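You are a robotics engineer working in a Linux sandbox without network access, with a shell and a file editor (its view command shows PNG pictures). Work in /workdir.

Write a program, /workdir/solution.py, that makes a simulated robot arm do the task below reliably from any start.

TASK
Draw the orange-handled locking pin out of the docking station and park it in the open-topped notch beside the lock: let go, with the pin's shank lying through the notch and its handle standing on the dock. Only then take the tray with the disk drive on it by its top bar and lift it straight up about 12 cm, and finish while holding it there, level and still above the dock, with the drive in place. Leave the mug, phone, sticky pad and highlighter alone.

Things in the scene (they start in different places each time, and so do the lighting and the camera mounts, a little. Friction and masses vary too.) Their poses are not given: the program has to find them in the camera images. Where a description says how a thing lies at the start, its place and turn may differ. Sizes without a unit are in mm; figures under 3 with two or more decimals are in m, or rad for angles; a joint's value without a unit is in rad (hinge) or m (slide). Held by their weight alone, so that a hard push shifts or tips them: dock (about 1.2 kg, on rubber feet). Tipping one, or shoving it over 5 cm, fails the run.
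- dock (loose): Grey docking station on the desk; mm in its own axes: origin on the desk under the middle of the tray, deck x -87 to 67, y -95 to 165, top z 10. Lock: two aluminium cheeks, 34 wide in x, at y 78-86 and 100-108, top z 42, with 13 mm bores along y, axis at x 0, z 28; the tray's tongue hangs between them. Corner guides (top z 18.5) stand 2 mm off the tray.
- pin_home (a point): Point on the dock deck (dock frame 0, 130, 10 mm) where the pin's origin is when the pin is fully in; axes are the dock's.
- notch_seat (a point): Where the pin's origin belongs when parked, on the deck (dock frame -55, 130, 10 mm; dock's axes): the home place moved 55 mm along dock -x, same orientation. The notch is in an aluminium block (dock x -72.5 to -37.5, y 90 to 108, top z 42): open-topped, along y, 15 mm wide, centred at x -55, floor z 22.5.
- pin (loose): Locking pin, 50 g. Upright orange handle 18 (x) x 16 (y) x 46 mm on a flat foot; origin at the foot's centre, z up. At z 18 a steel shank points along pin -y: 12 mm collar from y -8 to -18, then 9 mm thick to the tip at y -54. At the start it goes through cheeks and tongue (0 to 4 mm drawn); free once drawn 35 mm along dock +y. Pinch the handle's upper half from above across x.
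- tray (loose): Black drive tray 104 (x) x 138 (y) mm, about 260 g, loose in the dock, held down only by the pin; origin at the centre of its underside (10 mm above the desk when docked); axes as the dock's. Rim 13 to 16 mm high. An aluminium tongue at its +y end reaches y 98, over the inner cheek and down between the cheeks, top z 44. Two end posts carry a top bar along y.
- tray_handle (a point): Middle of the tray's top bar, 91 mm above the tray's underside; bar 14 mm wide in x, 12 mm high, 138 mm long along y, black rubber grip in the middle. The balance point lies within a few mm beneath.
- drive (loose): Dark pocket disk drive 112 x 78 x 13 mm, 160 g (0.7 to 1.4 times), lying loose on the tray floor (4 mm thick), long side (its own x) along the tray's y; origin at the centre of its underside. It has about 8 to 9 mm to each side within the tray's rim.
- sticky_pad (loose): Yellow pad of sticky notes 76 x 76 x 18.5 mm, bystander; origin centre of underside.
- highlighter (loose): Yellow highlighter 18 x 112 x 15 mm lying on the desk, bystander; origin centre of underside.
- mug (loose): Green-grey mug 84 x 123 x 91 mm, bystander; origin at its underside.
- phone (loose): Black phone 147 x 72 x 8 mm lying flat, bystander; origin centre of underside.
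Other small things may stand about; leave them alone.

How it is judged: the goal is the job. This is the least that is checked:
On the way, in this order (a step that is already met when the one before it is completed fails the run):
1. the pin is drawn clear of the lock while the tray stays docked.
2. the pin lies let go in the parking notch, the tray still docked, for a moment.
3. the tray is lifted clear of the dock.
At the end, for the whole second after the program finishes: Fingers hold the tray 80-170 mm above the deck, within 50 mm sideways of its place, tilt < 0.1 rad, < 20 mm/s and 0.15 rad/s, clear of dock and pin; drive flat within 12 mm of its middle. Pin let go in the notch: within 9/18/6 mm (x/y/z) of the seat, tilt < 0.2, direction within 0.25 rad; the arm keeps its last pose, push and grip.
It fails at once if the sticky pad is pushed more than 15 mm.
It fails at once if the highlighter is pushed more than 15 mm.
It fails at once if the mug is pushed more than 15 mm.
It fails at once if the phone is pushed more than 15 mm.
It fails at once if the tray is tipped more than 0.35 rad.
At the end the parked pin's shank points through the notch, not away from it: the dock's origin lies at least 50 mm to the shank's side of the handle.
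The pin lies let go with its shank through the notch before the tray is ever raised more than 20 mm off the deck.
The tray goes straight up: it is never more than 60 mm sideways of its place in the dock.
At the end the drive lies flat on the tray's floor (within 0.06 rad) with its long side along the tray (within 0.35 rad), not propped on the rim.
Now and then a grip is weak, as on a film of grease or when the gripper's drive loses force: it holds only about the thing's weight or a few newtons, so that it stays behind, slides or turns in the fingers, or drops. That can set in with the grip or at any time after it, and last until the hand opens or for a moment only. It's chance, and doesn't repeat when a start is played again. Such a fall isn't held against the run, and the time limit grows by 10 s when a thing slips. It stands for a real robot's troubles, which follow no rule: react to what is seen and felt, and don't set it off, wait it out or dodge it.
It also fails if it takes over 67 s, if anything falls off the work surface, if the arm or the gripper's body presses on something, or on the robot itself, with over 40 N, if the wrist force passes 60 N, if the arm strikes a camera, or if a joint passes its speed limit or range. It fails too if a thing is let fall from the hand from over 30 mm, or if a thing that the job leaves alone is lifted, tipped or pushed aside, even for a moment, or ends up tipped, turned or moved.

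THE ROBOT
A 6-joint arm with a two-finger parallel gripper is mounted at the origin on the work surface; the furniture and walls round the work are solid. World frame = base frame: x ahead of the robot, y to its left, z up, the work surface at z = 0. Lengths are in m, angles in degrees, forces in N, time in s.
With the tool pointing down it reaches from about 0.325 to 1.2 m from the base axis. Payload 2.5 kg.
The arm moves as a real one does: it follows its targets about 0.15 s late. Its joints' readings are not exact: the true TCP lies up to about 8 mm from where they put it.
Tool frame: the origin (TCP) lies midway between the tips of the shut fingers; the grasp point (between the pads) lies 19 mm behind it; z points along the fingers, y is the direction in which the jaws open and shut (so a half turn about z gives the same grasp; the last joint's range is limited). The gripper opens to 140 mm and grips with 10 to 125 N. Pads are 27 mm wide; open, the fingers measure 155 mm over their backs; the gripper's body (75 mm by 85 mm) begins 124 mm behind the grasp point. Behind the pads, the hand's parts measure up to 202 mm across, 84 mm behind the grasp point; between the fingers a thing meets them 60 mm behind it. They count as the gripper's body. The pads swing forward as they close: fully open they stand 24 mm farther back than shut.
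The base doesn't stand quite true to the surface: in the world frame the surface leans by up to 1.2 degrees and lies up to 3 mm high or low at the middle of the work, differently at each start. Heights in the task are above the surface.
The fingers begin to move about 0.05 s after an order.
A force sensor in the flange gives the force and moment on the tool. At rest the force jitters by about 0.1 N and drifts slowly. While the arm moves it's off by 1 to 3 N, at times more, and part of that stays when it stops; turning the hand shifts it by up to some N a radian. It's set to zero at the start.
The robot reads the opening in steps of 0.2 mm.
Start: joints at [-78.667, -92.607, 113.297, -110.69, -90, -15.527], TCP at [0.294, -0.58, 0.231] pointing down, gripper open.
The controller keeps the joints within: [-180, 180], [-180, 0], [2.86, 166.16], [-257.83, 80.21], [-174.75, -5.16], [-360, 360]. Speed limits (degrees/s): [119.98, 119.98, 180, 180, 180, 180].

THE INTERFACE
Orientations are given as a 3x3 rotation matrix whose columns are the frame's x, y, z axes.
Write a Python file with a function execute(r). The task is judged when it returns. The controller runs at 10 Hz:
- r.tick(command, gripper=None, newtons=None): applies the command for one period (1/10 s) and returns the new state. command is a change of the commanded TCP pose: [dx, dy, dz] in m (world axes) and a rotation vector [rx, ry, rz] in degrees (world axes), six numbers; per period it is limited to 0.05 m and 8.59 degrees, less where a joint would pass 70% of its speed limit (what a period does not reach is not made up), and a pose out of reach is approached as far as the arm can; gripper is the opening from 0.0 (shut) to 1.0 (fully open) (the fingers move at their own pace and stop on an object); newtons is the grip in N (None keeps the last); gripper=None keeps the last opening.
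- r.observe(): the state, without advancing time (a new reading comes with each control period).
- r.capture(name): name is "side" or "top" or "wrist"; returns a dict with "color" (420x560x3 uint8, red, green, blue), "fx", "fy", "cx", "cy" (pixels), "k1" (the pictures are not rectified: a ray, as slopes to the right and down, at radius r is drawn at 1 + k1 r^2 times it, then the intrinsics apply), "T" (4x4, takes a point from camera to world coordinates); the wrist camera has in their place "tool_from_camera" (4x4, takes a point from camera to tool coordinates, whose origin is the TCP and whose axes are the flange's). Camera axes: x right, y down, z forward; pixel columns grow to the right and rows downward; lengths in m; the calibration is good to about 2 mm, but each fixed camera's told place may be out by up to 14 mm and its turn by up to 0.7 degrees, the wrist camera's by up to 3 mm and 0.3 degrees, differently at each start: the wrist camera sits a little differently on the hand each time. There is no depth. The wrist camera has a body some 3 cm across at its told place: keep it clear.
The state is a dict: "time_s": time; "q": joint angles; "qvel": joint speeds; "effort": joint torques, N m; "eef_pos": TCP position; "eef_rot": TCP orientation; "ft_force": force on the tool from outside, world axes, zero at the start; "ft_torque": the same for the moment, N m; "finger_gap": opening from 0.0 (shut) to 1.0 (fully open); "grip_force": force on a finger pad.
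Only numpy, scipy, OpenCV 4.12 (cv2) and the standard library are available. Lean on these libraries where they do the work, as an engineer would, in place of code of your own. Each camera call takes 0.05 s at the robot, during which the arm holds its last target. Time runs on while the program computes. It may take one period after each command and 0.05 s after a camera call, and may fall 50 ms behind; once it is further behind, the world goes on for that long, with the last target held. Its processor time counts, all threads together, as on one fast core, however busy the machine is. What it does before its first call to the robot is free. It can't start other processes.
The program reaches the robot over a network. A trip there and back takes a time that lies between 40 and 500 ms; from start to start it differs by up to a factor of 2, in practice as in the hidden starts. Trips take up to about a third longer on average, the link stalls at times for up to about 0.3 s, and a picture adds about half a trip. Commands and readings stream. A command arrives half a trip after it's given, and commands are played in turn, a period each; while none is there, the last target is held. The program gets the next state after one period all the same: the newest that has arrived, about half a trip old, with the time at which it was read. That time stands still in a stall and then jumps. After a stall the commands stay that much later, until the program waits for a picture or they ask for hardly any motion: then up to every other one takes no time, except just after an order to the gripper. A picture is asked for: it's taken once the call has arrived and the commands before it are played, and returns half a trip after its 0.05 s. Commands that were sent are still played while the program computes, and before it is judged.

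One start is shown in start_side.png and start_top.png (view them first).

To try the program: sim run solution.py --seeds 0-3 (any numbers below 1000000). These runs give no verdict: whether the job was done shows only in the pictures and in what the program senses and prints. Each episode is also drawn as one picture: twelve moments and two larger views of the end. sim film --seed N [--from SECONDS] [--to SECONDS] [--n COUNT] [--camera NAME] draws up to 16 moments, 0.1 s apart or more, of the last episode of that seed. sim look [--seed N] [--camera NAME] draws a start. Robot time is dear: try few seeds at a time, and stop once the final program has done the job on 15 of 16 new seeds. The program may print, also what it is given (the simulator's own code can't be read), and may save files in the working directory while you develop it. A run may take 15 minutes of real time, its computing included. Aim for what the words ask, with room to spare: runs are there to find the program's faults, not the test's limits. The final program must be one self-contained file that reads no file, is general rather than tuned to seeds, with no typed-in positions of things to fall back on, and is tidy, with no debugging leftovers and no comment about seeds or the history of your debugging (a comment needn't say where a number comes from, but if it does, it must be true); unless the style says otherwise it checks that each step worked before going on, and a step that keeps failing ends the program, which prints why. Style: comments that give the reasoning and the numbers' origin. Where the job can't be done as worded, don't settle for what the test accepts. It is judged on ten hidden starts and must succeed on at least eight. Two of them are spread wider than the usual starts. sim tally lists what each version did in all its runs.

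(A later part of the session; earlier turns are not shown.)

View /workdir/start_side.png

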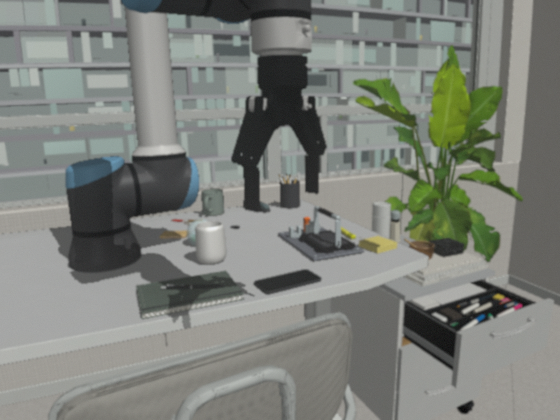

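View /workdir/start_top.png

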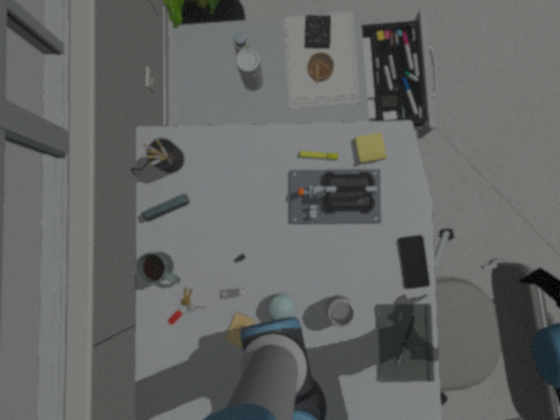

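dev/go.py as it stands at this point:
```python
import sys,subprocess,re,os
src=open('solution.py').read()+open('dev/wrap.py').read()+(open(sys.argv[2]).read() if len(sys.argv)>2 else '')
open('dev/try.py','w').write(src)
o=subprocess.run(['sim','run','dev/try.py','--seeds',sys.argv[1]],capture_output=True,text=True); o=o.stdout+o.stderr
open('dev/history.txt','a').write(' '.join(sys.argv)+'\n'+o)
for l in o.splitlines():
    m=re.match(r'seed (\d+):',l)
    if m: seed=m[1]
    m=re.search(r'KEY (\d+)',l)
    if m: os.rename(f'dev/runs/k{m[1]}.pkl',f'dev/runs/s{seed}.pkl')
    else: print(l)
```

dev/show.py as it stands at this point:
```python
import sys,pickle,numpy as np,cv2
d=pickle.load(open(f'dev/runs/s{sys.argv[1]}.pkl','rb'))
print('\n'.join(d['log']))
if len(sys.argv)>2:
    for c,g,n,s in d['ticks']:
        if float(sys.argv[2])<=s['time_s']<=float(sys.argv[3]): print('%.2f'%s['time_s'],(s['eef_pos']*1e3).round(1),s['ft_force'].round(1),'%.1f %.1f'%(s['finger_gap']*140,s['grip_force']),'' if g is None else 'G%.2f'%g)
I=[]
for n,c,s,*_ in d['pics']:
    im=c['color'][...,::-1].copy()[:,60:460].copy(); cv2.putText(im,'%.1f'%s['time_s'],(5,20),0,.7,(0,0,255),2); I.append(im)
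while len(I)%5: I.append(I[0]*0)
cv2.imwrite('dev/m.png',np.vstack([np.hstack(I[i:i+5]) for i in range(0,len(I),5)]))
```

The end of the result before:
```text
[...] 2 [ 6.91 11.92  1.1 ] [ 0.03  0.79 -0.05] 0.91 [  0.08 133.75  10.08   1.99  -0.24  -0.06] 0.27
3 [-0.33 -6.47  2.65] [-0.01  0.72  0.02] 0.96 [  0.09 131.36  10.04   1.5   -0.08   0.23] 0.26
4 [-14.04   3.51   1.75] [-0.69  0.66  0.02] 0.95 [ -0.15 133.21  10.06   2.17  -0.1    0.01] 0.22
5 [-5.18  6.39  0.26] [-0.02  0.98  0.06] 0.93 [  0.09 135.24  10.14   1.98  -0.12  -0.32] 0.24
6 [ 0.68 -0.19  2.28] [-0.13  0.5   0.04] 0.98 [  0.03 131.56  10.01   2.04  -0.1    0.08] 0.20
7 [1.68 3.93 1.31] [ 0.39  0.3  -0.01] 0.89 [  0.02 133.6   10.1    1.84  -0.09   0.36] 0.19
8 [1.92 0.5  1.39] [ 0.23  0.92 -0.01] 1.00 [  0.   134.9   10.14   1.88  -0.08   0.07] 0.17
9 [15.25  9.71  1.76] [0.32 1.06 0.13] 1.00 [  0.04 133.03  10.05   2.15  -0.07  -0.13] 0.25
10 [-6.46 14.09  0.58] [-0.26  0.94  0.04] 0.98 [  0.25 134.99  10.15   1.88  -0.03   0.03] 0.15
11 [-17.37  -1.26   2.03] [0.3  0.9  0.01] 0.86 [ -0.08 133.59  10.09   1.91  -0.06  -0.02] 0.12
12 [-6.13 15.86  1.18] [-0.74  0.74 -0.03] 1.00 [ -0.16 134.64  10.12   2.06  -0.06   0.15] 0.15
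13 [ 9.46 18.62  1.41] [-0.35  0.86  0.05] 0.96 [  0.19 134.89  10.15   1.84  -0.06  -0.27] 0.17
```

```bash
cd /workdir; cat > dev/f2.py <<'E'

TOSS=False
def _fault(s,c,g,n):
    j=_J[0]
    if not hasattr(s,'rng'):
        s.rng=np.random.default_rng(int(s.pics[0][1]['color'].astype(int).sum())); s.k=0; s.q=[]
        s.pin_at=s.rng.integers(10,40); s.tray_h=s.rng.uniform(20,119); s.done=set()
    st=j.arm.state; gap=st['finger_gap']*140; R=s.rng
    if 15<gap<19 and st['grip_force']>10 and 'p' not in s.done:
        s.k+=1
        if TOSS:
            if offset(j.dock,j.arm.tool)[0]<-3:
                s.done.add('p'); d=np.r_[j.dock[:3,1]*R.uniform(.002,.005),0,0,0]
                s.q=[(None,d)]*2+[(None,0)]+[(.2,0)]*9+[(None,-d)]*2; print('INJ toss',st['time_s'])
        elif s.k==s.pin_at:
            s.done.add('p'); w=R.uniform(17.9,18.05); m=R.random()<.5; s.q=[(w/140,0)]*int(R.integers(2,8))+[(0.,0)]*int(m); print('INJ pin',st['time_s'],offset(j.dock,j.arm.tool)[:3],w,m)
    if 8<gap<13 and st['grip_force']>40 and 't' not in s.done and offset(j.dock,j.arm.tool)[2]-77>s.tray_h:
        s.done.add('t'); w=R.uniform(13.6,14.0); m=R.random()<.5
        s.q=[(w/140,0)]*int(R.integers(1,4))+[(0.,0)]*int(m); print('INJ tray',st['time_s'],round(s.tray_h),w,m,len(s.q))
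    if s.q:
        gg,d=s.q.pop(0); c=c+d
        if g is not None: s.q=[(None,x[1]) for x in s.q]
        elif gg is not None: g=gg
    return c,g,n
E
sed 's/TOSS=False/TOSS=True/' dev/f2.py > dev/f3.py
python3 dev/go.py 14-17 dev/f2.py; python3 dev/go.py 18-20 dev/f3.py; for i in 14 15 16 17 18 19 20; do echo == $i; python3 dev/show.py $i | grep -E 'LOC|outline|tray'; done
```

```text
seed 14: ran (53.13 s, 0.15 s of it while the program computed)
  peaks (forces smoothed over 0.04 s; joint_speed as a share of its limit): {'wrist_N': 8.71, 'joint_speed': 0.38}
  printed:
    INJ pin 8.0 [  0.02 157.52  34.77] 18.04127061354402 False
      9.4 s: the pin slipped in the fingers
     21.7 s: the pin is parked
    INJ tray 27.4417 37 13.812460950817393 False 2
     33.5 s: the grip on the tray gave way
     36.2 s: the pin is parked
     41.5 s: the grip on the tray gave way
     44.2 s: the pin is parked
     51.8 s: holding the tray 119 mm above the deck, 0.1 degrees from level
seed 15: ran (63.55 s, 0.89 s of it while the program computed)
  peaks (forces smoothed over 0.04 s; joint_speed as a share of its limit): {'wrist_N': 7.07, 'joint_speed': 0.39}
  printed:
    INJ pin 10.5167 [-55.04 167.9   35.92] 17.967743705485734 True
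     14.1 s: the pin is parked
    INJ tray 19.7 34 13.986620661511736 False 1
     24.9 s: the grip on the tray gave way
     27.5 s: the pin is parked
     34.0 s: the tray stayed behind
     36.8 s: the pin is parked
     43.4 s: the tray stayed behind
     46.1 s: the pin is parked
     59.5 s: the tray is sliding in the fingers
     62.2 s: the pin is parked
     62.2 s: stopped: the tray could not be lifted in 4 attempts
seed 16: ran (32.27 s, 0.51 s of it while the program computed)
  peaks (forces smoothed over 0.04 s; joint_speed as a share of its limit): {'wrist_N': 5.9, 'joint_speed': 0.34}
  printed:
    INJ pin 9.8417 [-54.55 167.99  35.99] 17.923194552928106 True
     13.8 s: the pin is parked
    INJ tray 20.7 118 13.854139888859098 False 3
     21.4 s: the grip on the tray gave way
     23.4 s: the pin is parked
     30.9 s: holding the tray 120 mm above the deck, 0.2 degrees from level
seed 17: ran (36.26 s, 0.17 s of it while the program computed)
  peaks (forces smoothed over 0.04 s; joint_speed as a share of its limit): {'wrist_N': 5.89, 'joint_speed': 0.34}
  printed:
    INJ pin 7.4917 [ -0.05 145.72  34.74] 17.914472600405983 True
     13.7 s: the pin is parked
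    INJ tray 19.25 29 13.78293991339888 True 2
     25.1 s: the grip on the tray gave way
     27.7 s: the pin is parked
     34.9 s: holding the tray 119 mm above the deck, 0.1 degrees from level
seed 14 drawn, picture: /workdir/pics/film_24_14.png
seed 15 drawn, picture: /workdir/pics/film_24_15.png
seed 16 drawn, picture: /workdir/pics/film_24_16.png
seed 17 drawn, picture: /workdir/pics/film_24_17.png
4 run
seed 18: ran (63.03 s, 0.23 s of it while the program computed)
  peaks (forces smoothed over 0.04 s; joint_speed as a share of its limit): {'wrist_N': 12.79, 'joint_speed': 0.38}
  printed:
    INJ toss 9.2167
     11.9 s: the pin slipped in the fingers
     23.6 s: the pin is parked
    INJ tray 29.8 83 13.999003782921811 True 2
     36.1 s: the grip on the tray gave way
     38.7 s: the pin is parked
     43.6 s: the grip on the tray gave way
     46.4 s: the pin is parked
     51.4 s: the grip on the tray gave way
     54.2 s: the pin is parked
     61.6 s: holding the tray 120 mm above the deck, 0.0 degrees from level
seed 19: stopped at 31.29 s: the force at the wrist passed 60 N (31.29 s, 0.14 s of it while the program computed)
  peaks (forces smoothed over 0.04 s; joint_speed as a share of its limit): {'wrist_N': 62.5, 'joint_speed': 0.47}
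  printed:
    INJ toss 8.6583
     11.3 s: the pin slipped in the fingers
     14.5 s: the pin has fallen over; standing it up
     21.4 s: the hand met a force of 13 N
     27.8 s: the pin has fallen over; standing it up
seed 20: stopped at 30.76 s: the arm or the gripper's body pressed on something with over 40 N (30.76 s, 0.27 s of it while the program computed)
  peaks (forces smoothed over 0.04 s; joint_speed as a share of its limit): {'wrist_N': 3.72, 'joint_speed': 0.35}
  printed:
    INJ toss 9.1667
     11.8 s: the pin slipped in the fingers
     15.1 s: the pin has fallen over; standing it up
     21.1 s: the fingers shut to 1 mm on a 17 mm part
     27.7 s: the pin has fallen over; standing it up
seed 18 drawn, picture: /workdir/pics/film_27_18.png
seed 19 drawn, picture: /workdir/pics/film_27_19.png
seed 20 drawn, picture: /workdir/pics/film_27_20.png
3 run
== 14
6.9 outline change 30.8 33.5
8.6 outline change 8.7 11.0
LOCATED [  0.07 163.1   10.83   1.58  -0.46   1.38]
15.4 outline change 108.6 125.2
16.3 outline change 0.0 0.4
18.0 outline change 0.0 0.0
19.7 outline change 0.3 1.0
23.5 tray d[ 0.15 -0.16  0.05  0.02  0.   -0.26] q0.90 in dock [ 0.15 -0.16 10.05  0.02  0.   -0.26]
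25.8 tray d[-0.37  0.21 -1.05 -0.25 -0.22  0.25] q0.86 in dock [  0.    -0.13 100.26  -0.24  -0.24  -0.  ]
26.6 tray d[-0.25  0.23 -1.41 -0.43 -0.22  0.06] q0.89 in dock [ -0.44   0.31 107.24  -0.37  -0.17  -0.2 ]
28.3 tray d[-0.11  0.39 -2.16 -0.54 -0.15  0.03] q0.92 in dock [ -0.14   0.34 183.9   -0.2    0.05  -0.27]
29.3 tray d[-0.13  0.39 -2.15 -0.54 -0.17  0.02] q0.92 in dock [ -0.77   0.48 139.55  -0.19  -0.19  -0.01]
31.9 tray d[-0.1   0.39 -2.16 -0.54 -0.12  0.03] q0.92 in dock [ -0.64   0.37 117.57  -0.19  -0.11  -0.  ]
37.9 tray d[-0.18  0.4   0.05  0.02  0.01 -0.29] q0.87 in dock [-0.18  0.4  10.05  0.02  0.01 -0.29]
40.3 tray d[-0.13  0.31 -2.06 -0.49 -0.11  0.03] q0.92 in dock [-0.19  0.64 99.05 -0.47 -0.11 -0.25]
41.0 tray d[-0.15 -0.34 -5.23 -0.01 -0.13  0.01] q0.92 in dock [-0.37  0.07 99.75  0.01 -0.12 -0.28]
41.2 tray d[-0.15 -0.34 -5.23 -0.01 -0.13  0.01] q0.92 in dock [-0.35  0.08 99.76  0.02 -0.12 -0.28]
41.5 tray d[-0.21 -0.33 -5.23 -0.03 -0.17  0.03] q0.89 in dock [-0.44  0.13 99.69  0.01 -0.15 -0.26]
45.9 tray d[ 0.03  0.37  0.05  0.02 -0.   -0.75] q0.90 in dock [ 0.03  0.37 10.05  0.02 -0.   -0.75]
48.3 tray d[-0.22  0.42 -2.43 -0.44 -0.    0.3 ] q0.92 in dock [-0.    0.66 98.84 -0.44 -0.02 -0.45]
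49.2 tray d[-0.17  0.19 -1.16 -0.42 -0.17  0.07] q0.86 in dock [ -0.49   0.84 107.47  -0.37  -0.13  -0.67]
51.3 tray d[-0.15  0.3  -1.91 -0.48 -0.12  0.07] q0.92 in dock [ -0.27   0.75 219.74  -0.03   0.1   -0.74]
51.8 tray d[-0.15  0.3  -1.92 -0.48 -0.12  0.08] q0.92 in dock [ -0.26   0.76 219.76  -0.02   0.1   -0.73]
== 15
7.0 outline change 29.0 32.1
8.7 outline change 0.3 0.7
10.3 outline change 0.0 0.7
12.1 outline change 0.0 0.3
15.8 tray d[-0.06 -0.46  0.02  0.02  0.   -0.26] q0.79 in dock [-0.06 -0.46 10.02  0.02  0.   -0.26]
18.2 tray d[-0.17 -0.08 -0.6  -0.23 -0.12 -0.01] q0.78 in dock [  0.09  -0.56 100.72  -0.22  -0.15  -0.27]
19.0 tray d[-0.26 -0.15 -0.31 -0.2  -0.2   0.01] q0.80 in dock [ -0.57  -0.61 108.41  -0.17  -0.17  -0.25]
20.5 tray d[-1.86 -0.35 -5.71 -0.07  0.72  0.04] q0.44 in dock [ -1.78  -0.7  169.94   0.06   0.84  -0.22]
20.5 tray d[-1.65 -0.73 -1.89  0.27  0.24 -0.02] q0.49 in dock [ -1.57  -1.07 165.76   0.4    0.35  -0.29]
20.5 tray d[-1.08  1.56 -9.29 -1.22 -1.56 -0.06] q0.59 in dock [ -1.02   1.25 150.36  -1.1   -1.44  -0.33]
20.5 tray d[-2.01 -1.35 -2.01  2.39  1.32 -0.08] q0.47 in dock [ -1.92  -1.94 173.82  -4.49   1.44  -0.42]
20.5 tray d[-1.49 -2.9  -6.94  4.01 -0.23 -0.12] q0.56 in dock [ -1.44  -4.06 161.11  -2.87  -0.11  -0.37]
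20.5 tray d[-1.16 -0.32 -2.86  1.56 -0.55 -0.36] q0.59 in dock [ -1.11  -0.99 156.85  -5.32  -0.45  -0.59]
20.5 tray d[-1.51  0.17 -4.94 -0.67  0.71 -0.13] q0.26 in dock [ -1.42   0.42 170.77   6.45   0.82  -0.36]
20.5 tray d[-0.44 -1.16 -3.9  -2.38  0.21 -1.04] q0.41 in dock [ -0.37  -1.02 163.64   4.75   0.38  -1.29]
20.5 tray d[-0.35  1.02 -1.08 -3.54 -0.36 -0.97] q0.43 in dock [ -0.28   0.81 158.7    3.58  -0.2   -1.26]
21.3 tray d[-1.57 -1.44 -3.78  0.68 -1.26  0.1 ] q0.41 in dock [ -0.29  -3.78 161.87   1.69   0.18  -0.12]
21.3 tray d[-1.43  0.73  1.41 -0.97 -1.53  0.14] q0.49 in dock [ -0.2   -1.56 159.1    0.04  -0.09  -0.06]
21.3 tray d[-1.12  0.36  5.6  -0.56 -1.97 -0.01] q0.44 in dock [  0.01  -1.87 155.28   0.44  -0.52  -0.22]
21.3 tray d[-1.15  3.31 -5.05 -1.27 -0.96 -0.69] q0.51 in dock [  0.11   0.35 160.3   -7.27   0.46  -0.74]
21.3 tray d[-1.06 -1.11  2.65  1.53 -1.   -0.58] q0.51 in dock [  0.19  -3.09 160.42  -4.47   0.42  -0.65]
21.3 tray d[-0.55  0.6   0.67  0.28 -2.19 -0.69] q0.56 in dock [  0.45  -1.46 150.27  -5.72  -0.77  -0.69]
21.3 tray d[-0.19  0.39  0.06 -3.31 -0.17 -1.25] q0.35 in dock [  1.2   -2.03 165.76   4.68   1.36  -1.5 ]
21.3 tray d[ 0.23 -0.96  1.84 -2.01 -0.93 -1.34] q0.35 in dock [  1.46  -3.47 159.33   5.98   0.6   -1.67]
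21.3 tray d[ 0.3  -1.31  7.38 -1.2  -1.28 -1.33] q0.35 in dock [  1.46  -4.46 156.76   6.78   0.25  -1.7 ]
24.9 tray d[-0.83  1.86 -2.51 -3.12  1.7  -0.39] q0.46 in dock [ -0.07  -0.77 131.39   3.38   3.81   0.05]
24.9 tray d[-0.87  2.48  4.82 -3.63  1.61 -0.35] q0.46 in dock [ -0.14  -0.07 130.79   2.87   3.71   0.1 ]
24.9 tray d[  0.66  -2.04 -16.04   0.53  -1.84  -1.3 ] q0.68 in dock [  0.34  -1.29 101.57   7.02   0.34  -1.13]
24.9 tray d[-1.13 -0.21  2.96 -0.15  2.44 -0.46] q0.51 in dock [ -0.16  -3.09 136.64  -0.66   4.51  -0.05]
24.9 tray d[-0.44 -1.33 -0.61  1.    1.16 -0.6 ] q0.50 in dock [  0.11  -3.32 125.12   0.49   3.24  -0.21]
24.9 tray d[  0.6   -1.21 -16.67   2.26  -1.72  -0.91] q0.74 in dock [  0.27  -2.44 101.08   1.75   0.35  -0.53]
24.9 tray d[-0.56 -0.81 -5.34  4.9   0.98  0.12] q0.43 in dock [  0.1   -2.44 128.28  18.41   3.09   0.3 ]
24.9 tray d[-0.13  4.05 -6.73  6.68 -0.2   0.03] q0.39 in dock [  0.19   3.52 120.1   20.19   1.92   0.04]
24.9 tray d[  0.54  -3.07 -15.28  -0.97  -1.91  -0.62] q0.67 in dock [  0.23  -0.5  102.17  12.53   0.29  -0.67]
29.2 tray d[-0.03 -2.53  0.02  0.01  0.   -0.82] q0.71 in dock [-0.03 -2.53 10.02  0.01  0.   -0.82]
29.2 tray d[ 0.66  1.66 -4.92  0.42  0.4  -0.48] q0.74 in dock [-0.11 -1.98 11.12  0.42  0.4  -0.48]
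31.7 tray d[-0.22  0.42 -1.59 -0.7  -0.54 -0.12] q0.70 in dock [  0.56  -2.24 100.76  -0.28  -0.17  -0.6 ]
31.7 tray d[-0.22  0.43  6.36 -0.7  -0.54 -0.13] q0.70 in dock [  0.57  -2.24 100.71  -0.28  -0.17  -0.6 ]
31.7 tray d[ 0.56  1.73  6.29 -1.55  0.68 -0.06] q0.78 in dock [ 1.3  -0.88 92.64 -1.13  1.05 -0.53]
32.5 tray d[-0.19  0.44 -1.73 -0.72 -0.41 -0.16] q0.70 in dock [  0.    -2.13 108.07  -0.29   0.03  -0.64]
32.5 tray d[-0.19  0.44  6.18 -0.72 -0.41 -0.16] q0.70 in dock [  0.01  -2.13 107.97  -0.29   0.03  -0.64]
32.5 tray d[-0.17  0.46 14.12 -0.73 -0.41 -0.17] q0.70 in dock [  0.03  -2.11 107.91  -0.3    0.03  -0.65]
32.5 tray d[-0.7   0.07 -2.9   2.78 -0.68  0.12] q0.71 in dock [ -0.52  -2.84 106.91  -3.8   -0.22  -0.3 ]
32.5 tray d[-0.7  -0.87  4.92  2.76 -0.68  0.12] q0.71 in dock [ -0.51  -2.82 106.78  -3.81  -0.22  -0.3 ]
32.5 tray d[-0.02  0.26  5.38  1.86  0.47  0.35] q0.78 in dock [ 0.11 -1.59 99.11 -4.71  0.95 -0.14]
32.8 tray d[-0.2   0.43 -1.65 -0.71 -0.41 -0.15] q0.70 in dock [  0.06  -2.17 108.25  -0.28   0.02  -0.63]
32.8 tray d[-0.19  0.44  6.28 -0.71 -0.41 -0.16] q0.70 in dock [  0.08  -2.16 108.18  -0.29   0.03  -0.64]
32.8 tray d[-0.18  0.45 14.21 -0.72 -0.41 -0.16] q0.70 in dock [  0.08  -2.15 108.11  -0.29   0.02  -0.64]
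32.8 tray d[-0.68  0.09 -2.98  2.76 -0.67  0.11] q0.71 in dock [ -0.43  -2.86 106.92  -3.82  -0.22  -0.31]
32.8 tray d[-0.67 -0.89  4.92  2.76 -0.67  0.11] q0.74 in dock [ -0.42  -2.87 106.89  -3.81  -0.21  -0.32]
32.8 tray d[-0.01  0.33  5.14  1.82  0.48  0.37] q0.75 in dock [ 0.19 -1.58 98.97 -4.75  0.95 -0.12]
32.8 tray d[ 0.83  1.53  0.92 -0.21  0.1  -0.66] q0.70 in dock [  1.12  -1.23 111.     7.21   0.54  -1.16]
32.8 tray d[ 0.88  2.52  8.27 -0.25  0.15 -0.66] q0.70 in dock [  1.17  -1.13 110.41   7.18   0.59  -1.15]
32.8 tray d[ 0.38 -5.69 17.49  5.35  0.09  0.44] q0.52 in dock [  0.59 -10.41 110.49  12.78   0.43  -0.08]
33.1 tray d[-0.2   0.42 -1.65 -0.69 -0.41 -0.16] q0.70 in dock [  0.01  -2.19 108.18  -0.27   0.03  -0.64]
33.1 tray d[-0.19  0.44  6.28 -0.71 -0.41 -0.16] q0.70 in dock [  0.01  -2.16 108.1   -0.29   0.03  -0.64]
33.1 tray d[-0.17  0.46 14.15 -0.72 -0.4  -0.16] q0.70 in dock [  0.03  -2.14 107.97  -0.3    0.04  -0.63]
33.1 tray d[-0.75 -0.09 -2.25  2.85 -0.71  0.1 ] q0.68 in dock [ -0.56  -2.96 107.6   -3.72  -0.25  -0.32]
33.1 tray d[-0.67 -0.89  5.    2.75 -0.66  0.09] q0.68 in dock [ -0.47  -2.86 106.9   -3.82  -0.2   -0.33]
33.1 tray d[0.02 0.39 4.88 1.79 0.52 0.36] q0.75 in dock [ 0.16 -1.55 98.63 -4.78  1.   -0.13]
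33.1 tray d[ 0.88  1.55  0.44 -0.25  0.14 -0.68] q0.73 in dock [  1.11  -1.14 110.46   7.18   0.59  -1.18]
33.1 tray d[ 1.12  2.6   6.68 -0.38  0.38 -0.73] q0.70 in dock [  1.35  -0.85 108.77   7.05   0.83  -1.21]
33.1 tray d[ 1.08  3.56 14.58 -0.37  0.35 -0.72] q0.67 in dock [  1.31  -0.86 108.74   7.05   0.8   -1.2 ]
33.4 tray d[-0.2   0.42 -1.65 -0.7  -0.41 -0.15] q0.70 in dock [ -0.03  -2.14 108.12  -0.27   0.04  -0.63]
33.4 tray d[-0.19  0.44  6.3  -0.71 -0.4  -0.16] q0.70 in dock [ -0.02  -2.13 108.06  -0.28   0.04  -0.63]
33.4 tray d[ 0.64  1.76  5.96 -1.61  0.82 -0.14] q0.76 in dock [ 0.75 -0.75 99.72 -1.17  1.27 -0.61]
38.5 tray d[ 0.01 -2.36  0.02  0.    0.01 -0.8 ] q0.73 in dock [ 0.01 -2.36 10.02  0.    0.01 -0.8 ]
38.5 tray d[ 0.7   1.15 -5.02  0.43  0.37 -0.44] q0.74 in dock [-0.06 -1.77 11.01  0.43  0.37 -0.44]
41.0 tray d[-0.3   0.38 -1.21 -0.61 -0.53 -0.09] q0.78 in dock [  0.47  -2.04 101.02  -0.19  -0.2   -0.53]
42.0 tray d[-0.33  0.41 -1.52 -0.68 -0.44  0.02] q0.73 in dock [ -0.12  -2.   108.18  -0.25  -0.04  -0.41]
42.0 tray d[-0.33  0.42  6.44 -0.69 -0.45  0.02] q0.73 in dock [ -0.12  -1.99 108.15  -0.26  -0.04  -0.41]
42.0 tray d[ 0.48  1.78  5.8  -1.59  0.77  0.1 ] q0.86 in dock [ 0.64 -0.57 99.51 -1.16  1.18 -0.32]
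42.3 tray d[-0.34  0.41 -1.51 -0.68 -0.45  0.02] q0.73 in dock [ -0.1   -2.   108.23  -0.25  -0.05  -0.41]
42.3 tray d[-0.33  0.42  6.43 -0.69 -0.45  0.02] q0.73 in dock [ -0.1   -1.99 108.17  -0.26  -0.05  -0.41]
42.3 tray d[-0.31  0.43 14.33 -0.7  -0.44  0.02] q0.73 in dock [ -0.08  -1.97 108.07  -0.27  -0.04  -0.41]
42.3 tray d[-0.67 -0.1  -2.49  2.67 -0.65  0.07] q0.74 in dock [ -0.45  -2.8  107.27  -3.9   -0.23  -0.31]
42.3 tray d[-0.63 -0.93  4.91  2.6  -0.62  0.11] q0.76 in dock [ -0.41  -2.72 106.72  -3.97  -0.2   -0.27]
42.5 tray d[-0.32  0.4  -1.54 -0.67 -0.43  0.02] q0.76 in dock [ -0.09  -1.99 108.19  -0.24  -0.03  -0.41]
42.8 tray d[-0.34  0.39 -1.37 -0.67 -0.44  0.03] q0.76 in dock [ -0.08  -2.04 108.39  -0.24  -0.04  -0.41]
47.9 tray d[ 0.11 -2.2   0.02  0.01  0.01 -0.91] q0.73 in dock [ 0.11 -2.2  10.02  0.01  0.01 -0.91]
47.9 tray d[ 0.06  1.28 -5.01  0.6   0.38 -0.54] q0.71 in dock [ 0.03 -1.64 11.01  0.6   0.38 -0.54]
50.3 tray d[-0.35  0.23 -0.28 -0.23 -0.18  0.1 ] q0.74 in dock [  0.08  -2.   101.01  -0.23  -0.2   -0.81]
50.3 tray d[-0.24  0.39  6.6  -0.35 -0.17  0.12] q0.80 in dock [ 0.19 -1.85 99.9  -0.35 -0.2  -0.8 ]
51.2 tray d[-0.45  0.28 -0.68 -0.25 -0.31  0.25] q0.71 in dock [ -0.54  -1.88 108.07  -0.24  -0.28  -0.66]
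51.2 tray d[-0.33  0.49  5.96 -0.39 -0.18  0.27] q0.86 in dock [ -0.42  -1.68 106.71  -0.37  -0.14  -0.64]
53.4 tray d[-0.43  0.26 -0.54 -0.3  -0.3   0.21] q0.77 in dock [ -0.25  -2.38 222.15   0.09  -0.09  -0.96]
53.8 tray d[-0.4   0.29 -0.83 -0.33 -0.29  0.23] q0.74 in dock [ -0.24  -2.37 221.86   0.06  -0.07  -0.95]
53.8 tray d[-0.4   0.31  7.07 -0.34 -0.3   0.23] q0.75 in dock [ -0.23  -2.35 221.76   0.05  -0.07  -0.95]
53.8 tray d[ 0.36  1.59  7.1  -1.17  0.9   0.26] q0.84 in dock [  0.52  -1.03 213.79  -0.77   1.12  -0.92]
54.0 tray d[-0.38  0.3  -0.89 -0.33 -0.28  0.22] q0.74 in dock [ -0.21  -2.34 221.83   0.05  -0.07  -0.95]
54.0 tray d[-0.38  0.31  7.03 -0.34 -0.29  0.22] q0.77 in dock [ -0.2   -2.33 221.75   0.04  -0.07  -0.95]
55.5 tray d[-0.46  0.27 -0.59 -0.28 -0.33  0.23] q0.74 in dock [ -0.64  -1.57 139.69  -0.27  -0.16  -0.78]
55.5 tray d[-0.42  0.31  7.08 -0.31 -0.31  0.24] q0.74 in dock [ -0.6   -1.53 139.37  -0.3   -0.15  -0.78]
55.5 tray d[-0.41  0.33 14.99 -0.32 -0.31  0.24] q0.77 in dock [ -0.58  -1.51 139.28  -0.31  -0.15  -0.78]
57.9 tray d[-0.44  0.34 -1.12 -0.29 -0.33  0.29] q0.78 in dock [ -0.52  -1.65 117.21  -0.31  -0.14  -0.74]
== 16
6.8 outline change 30.1 32.5
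8.5 outline change 0.0 0.2
10.1 outline change 1.0 1.9
11.8 outline change 1.0 1.9
15.5 tray d[-0.12 -0.05  0.04  0.03  0.02 -0.14] q0.77 in dock [-0.12 -0.05 10.04  0.03  0.02 -0.14]
17.9 tray d[-0.22  0.02 -0.99 -0.32 -0.08  0.18] q0.73 in dock [ -0.03  -0.16 100.43  -0.3   -0.11   0.03]
17.9 tray d[-0.22  0.03  6.95 -0.32 -0.09  0.18] q0.73 in dock [ -0.03  -0.15 100.37  -0.3   -0.11   0.04]
17.9 tray d[-0.21  0.06 14.82 -0.34 -0.08  0.19] q0.73 in dock [ -0.02  -0.12 100.24  -0.32  -0.11   0.04]
17.9 tray d[-0.45 -0.85 -1.64  2.31 -0.24 -0.05] q0.74 in dock [-0.26 -1.22 99.89 -4.67 -0.26 -0.18]
17.9 tray d[-0.44 -1.77  6.12  2.28 -0.24 -0.04] q0.74 in dock [-0.25 -1.18 99.7  -4.7  -0.25 -0.17]
17.9 tray d[-0.45 -2.75 14.07  2.29 -0.22 -0.01] q0.74 in dock [-0.26 -1.19 99.72 -4.7  -0.24 -0.14]
17.9 tray d[-0.34  1.41  1.5   1.72  0.04  0.97] q0.64 in dock [ -0.15   1.04 103.08   8.73  -0.05   0.83]
17.9 tray d[-0.21  1.82  8.07 -2.42 -0.02  0.55] q0.54 in dock [ -0.02   0.65 101.64   4.59  -0.08   0.41]
17.9 tray d[ 0.45 -0.47 15.5  -2.41  0.29  0.03] q0.71 in dock [  0.64  -2.53 100.74   4.6    0.26  -0.1 ]
18.9 tray d[-0.18 -0.03 -0.74 -0.34 -0.06  0.09] q0.73 in dock [ -0.66  -0.01 107.95  -0.31   0.    -0.05]
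18.9 tray d[-0.17 -0.01  7.16 -0.36 -0.07  0.09] q0.73 in dock [ -0.65   0.02 107.85  -0.32   0.    -0.06]
18.9 tray d[-0.16  0.   15.06 -0.37 -0.07  0.09] q0.73 in dock [ -0.65   0.03 107.75  -0.33  -0.    -0.06]
18.9 tray d[-0.52 -0.97 -1.35  2.22 -0.26 -0.01] q0.74 in dock [ -1.02  -1.1  107.47  -4.74  -0.19  -0.14]
18.9 tray d[-0.52 -1.89  6.45  2.19 -0.25  0.01] q0.74 in dock [ -1.02  -1.07 107.32  -4.77  -0.18  -0.12]
18.9 tray d[-0.52 -2.85 14.31  2.19 -0.25  0.01] q0.74 in dock [ -1.01  -1.06 107.24  -4.77  -0.18  -0.12]
18.9 tray d[-0.09  1.44  0.64  1.68  0.1   0.79] q0.70 in dock [ -0.57   1.38 109.5    8.72   0.11   0.64]
18.9 tray d[-0.27  1.9   8.15 -2.   -0.05  0.65] q0.57 in dock [ -0.76   0.92 109.01   5.04  -0.03   0.5 ]
18.9 tray d[ 1.02 -1.03 15.35  0.31  0.69 -0.17] q0.58 in dock [  0.52  -2.87 107.8    7.35   0.76  -0.28]
21.0 tray d[-0.12 -0.06 -2.34 -2.12 -0.03  0.11] q0.79 in dock [ -0.06   1.14 219.67   2.7    0.26  -0.05]
21.4 tray d[-1.26 -1.64 -1.59  0.24 -0.02 -0.49] q0.21 in dock [ -0.89  -0.57 220.76   5.04   0.25  -0.66]
21.4 tray d[-1.18 -0.39 -0.88 -0.6  -0.03 -0.42] q0.21 in dock [ -0.85   1.29 213.6    4.21   0.24  -0.58]
21.4 tray d[-1.02 -0.31 -0.78 -0.46 -0.02 -0.41] q0.21 in dock [ -0.72   2.03 205.73   4.35   0.25  -0.57]
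21.4 tray d[-1.9  -0.71 -1.51 -0.66 -0.35  0.04] q0.20 in dock [ -1.54   0.17 221.    -2.86  -0.08  -0.1 ]
21.4 tray d[-1.27 -0.9  -1.18 -1.05 -0.07 -0.49] q0.22 in dock [ -0.94   0.66 213.37  -3.25   0.18  -0.63]
21.4 tray d[-1.58 -0.85 -1.4  -0.7  -0.26  0.06] q0.19 in dock [ -1.28   1.37 205.17  -2.9    0.    -0.08]
21.4 tray d[-1.28 -0.91 -0.68 -1.93 -0.02 -0.38] q0.25 in dock [ -0.91   0.18 221.62   9.88   0.26  -0.56]
21.4 tray d[-1.16 -0.95 -0.68 -1.49 -0.02 -0.32] q0.22 in dock [ -0.82   0.81 213.65  10.32   0.26  -0.5 ]
21.4 tray d[-0.97 -2.25 -0.83 -0.31 -0.   -0.29] q0.25 in dock [ -0.68   0.24 205.27  11.5    0.27  -0.47]
25.2 tray d[ 1.5   1.31 -0.01  0.   -0.03 -0.01] q0.39 in dock [ 1.5   1.31  9.99  0.   -0.03 -0.01]
25.2 tray d[-1.18  1.18 10.09 -0.04  0.45  0.2 ] q0.74 in dock [  0.2  -13.63  25.89   5.96   0.44   0.22]
27.7 tray d[-0.31  0.27 -2.95 -0.75 -0.38  0.22] q0.86 in dock [  0.77 -22.68 113.82   5.19   0.02   0.43]
28.6 tray d[-0.37  0.2  -2.7  -0.88 -0.35  0.18] q0.84 in dock [  0.16 -22.5  121.4    5.1    0.12   0.39]
30.5 tray d[-0.23  0.2  -2.39 -0.7  -0.27  0.02] q0.81 in dock [ -0.04 -13.53 220.86   0.19   0.14   0.07]
30.9 tray d[-0.11  0.24 -2.7  -0.72 -0.2   0.02] q0.73 in dock [  0.15 -13.46 220.55   0.17   0.21   0.07]
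30.9 tray d[-0.16  0.24  5.4  -0.72 -0.23  0.02] q0.78 in dock [  0.09 -13.47 220.66   0.17   0.17   0.06]
== 17
6.6 outline change 33.8 36.9
8.4 outline change 0.3 0.7
9.9 outline change 0.0 0.0
11.6 outline change 0.3 0.7
15.3 tray d[-0.03 -0.02  0.01  0.02  0.01 -0.1 ] q0.85 in dock [-0.03 -0.02 10.01  0.02  0.01 -0.1 ]
17.6 tray d[ 0.06  0.34 -2.01 -0.45 -0.    0.22] q0.77 in dock [ 0.31  0.15 99.31 -0.45 -0.02  0.13]
18.6 tray d[ 0.1   0.35 -2.04 -0.42  0.01  0.19] q0.77 in dock [ -0.23   0.48 106.6   -0.38   0.06   0.1 ]
20.1 tray d[ 0.03  0.39 -2.11 -0.39 -0.01  0.18] q0.77 in dock [ -0.33   0.27 174.18  -0.12   0.03  -0.02]
21.0 tray d[ 0.08  0.35 -1.98 -0.36  0.01  0.15] q0.80 in dock [ -0.17   0.67 138.82  -0.4    0.08   0.1 ]
23.5 tray d[ 0.07  0.35 -2.01 -0.41  0.01  0.15] q0.80 in dock [ -0.24   0.55 116.67  -0.46   0.05   0.13]
29.4 tray d[-0.69  0.18  0.01  0.02  0.01 -0.03] q0.85 in dock [-0.69  0.18 10.01  0.02  0.01 -0.03]
31.6 tray d[-0.1   0.33 -1.98 -0.43 -0.09  0.27] q0.83 in dock [-0.48  0.37 99.35 -0.42 -0.11  0.25]
32.5 tray d[-0.01  0.32 -1.96 -0.41 -0.05  0.19] q0.80 in dock [ -0.98   0.63 106.67  -0.37   0.     0.17]
34.5 tray d[ 0.01  0.34 -2.03 -0.35 -0.04  0.17] q0.83 in dock [ -0.94   0.28 220.56   0.07   0.05  -0.04]
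34.9 tray d[ 0.03  0.35 -2.05 -0.36 -0.03  0.18] q0.83 in dock [ -0.91   0.32 220.49   0.06   0.06  -0.04]
== 18
7.1 outline change 33.5 36.7
8.8 outline change 0.0 0.0
LOCATED [-47.   174.91   1.47   1.12  -0.25  -1.89]
17.8 outline change 111.1 125.9
19.0 outline change 0.0 0.0
19.8 outline change 0.0 0.0
21.5 outline change 0.7 0.9
25.3 tray d[ 0.   -0.21  0.02  0.02  0.01 -0.26] q0.92 in dock [ 0.   -0.21 10.02  0.02  0.01 -0.26]
27.7 tray d[ 0.15  0.27 -1.27 -0.53 -0.02 -0.03] q0.95 in dock [  0.42   0.01 100.03  -0.51  -0.04  -0.3 ]
28.6 tray d[ 0.16  0.26 -1.25 -0.53 -0.07 -0.09] q0.95 in dock [ -0.22   0.08 107.38  -0.51  -0.02  -0.35]
30.6 tray d[  0.04   0.48 -12.9   -0.96   0.12   0.03] q0.92 in dock [ -0.51   0.18 204.01  -0.44   0.24  -0.14]
31.8 tray d[  0.05   0.47 -12.81  -0.96   0.13   0.03] q0.92 in dock [ -0.24   0.4  139.39  -0.49   0.05  -0.3 ]
34.5 tray d[  0.17   0.47 -13.08  -1.05   0.18  -0.11] q0.95 in dock [ -0.15   0.26 117.06  -0.59   0.09  -0.43]
40.5 tray d[-0.5  -0.12  0.    0.02 -0.02 -0.3 ] q0.89 in dock [-0.5  -0.12 10.    0.02 -0.02 -0.3 ]
42.8 tray d[ 0.24  0.3  -1.46 -0.5  -0.01 -0.23] q0.95 in dock [-0.18  0.11 99.61 -0.47 -0.04 -0.54]
43.1 tray d[ 0.17  0.35 -1.94 -0.56 -0.05 -0.16] q0.95 in dock [-0.28  0.19 99.82 -0.53 -0.08 -0.46]
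43.4 tray d[ 0.13  0.4  -2.2  -0.61 -0.07 -0.13] q0.95 in dock [-0.37  0.27 99.62 -0.58 -0.09 -0.43]
43.6 tray d[ 0.13  0.39 -2.14 -0.6  -0.07 -0.13] q0.95 in dock [-0.41  0.27 99.68 -0.57 -0.09 -0.42]
48.1 tray d[-0.31 -0.04  0.01  0.02  0.01 -0.51] q0.87 in dock [-0.31 -0.04 10.01  0.02  0.01 -0.51]
50.6 tray d[ 0.22  0.31 -1.43 -0.47 -0.04 -0.22] q0.95 in dock [-0.03  0.22 99.6  -0.44 -0.04 -0.73]
51.0 tray d[ 0.21  0.35 -1.88 -0.5  -0.05 -0.2 ] q0.95 in dock [-0.06  0.28 99.85 -0.47 -0.05 -0.72]
51.2 tray d[ 0.19  0.41 -2.23 -0.56 -0.06 -0.18] q0.95 in dock [-0.06  0.39 99.61 -0.53 -0.06 -0.69]
51.4 tray d[ 0.2   0.41 -2.23 -0.55 -0.06 -0.19] q0.95 in dock [-0.09  0.33 99.59 -0.53 -0.05 -0.7 ]
55.9 tray d[-0.12 -0.15  0.    0.02 -0.01 -0.68] q0.87 in dock [-0.12 -0.15 10.    0.02 -0.01 -0.68]
58.2 tray d[ 0.2   0.34 -1.18 -0.45  0.02 -0.16] q0.95 in dock [  0.33   0.14 100.1   -0.42  -0.02  -0.84]
59.2 tray d[ 0.25  0.32 -1.26 -0.48  0.   -0.24] q0.95 in dock [ -0.27   0.16 107.31  -0.44   0.04  -0.92]
61.2 tray d[ 0.17  0.4  -1.11 -0.47 -0.02 -0.11] q0.92 in dock [ -0.57   0.   220.63   0.02   0.02  -0.55]
61.6 tray d[ 0.17  0.4  -1.12 -0.47 -0.02 -0.11] q0.95 in dock [ -0.57  -0.02 220.67   0.01   0.02  -0.55]
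== 19
6.6 outline change 28.3 30.9
8.3 outline change 0.5 0.9
LOCATED [-46.18 183.8   11.25  -5.73 -88.84   5.65]
LOCATED [-39.32 177.73  10.28  -8.98 -85.34   8.83]
== 20
7.0 outline change 32.3 35.2
8.8 outline change 0.4 1.0
LOCATED [-40.47 178.22  11.89 -10.47 -90.75  11.06]
LOCATED [-40.19 184.09   8.52 -12.64 -87.1   -5.15]
```

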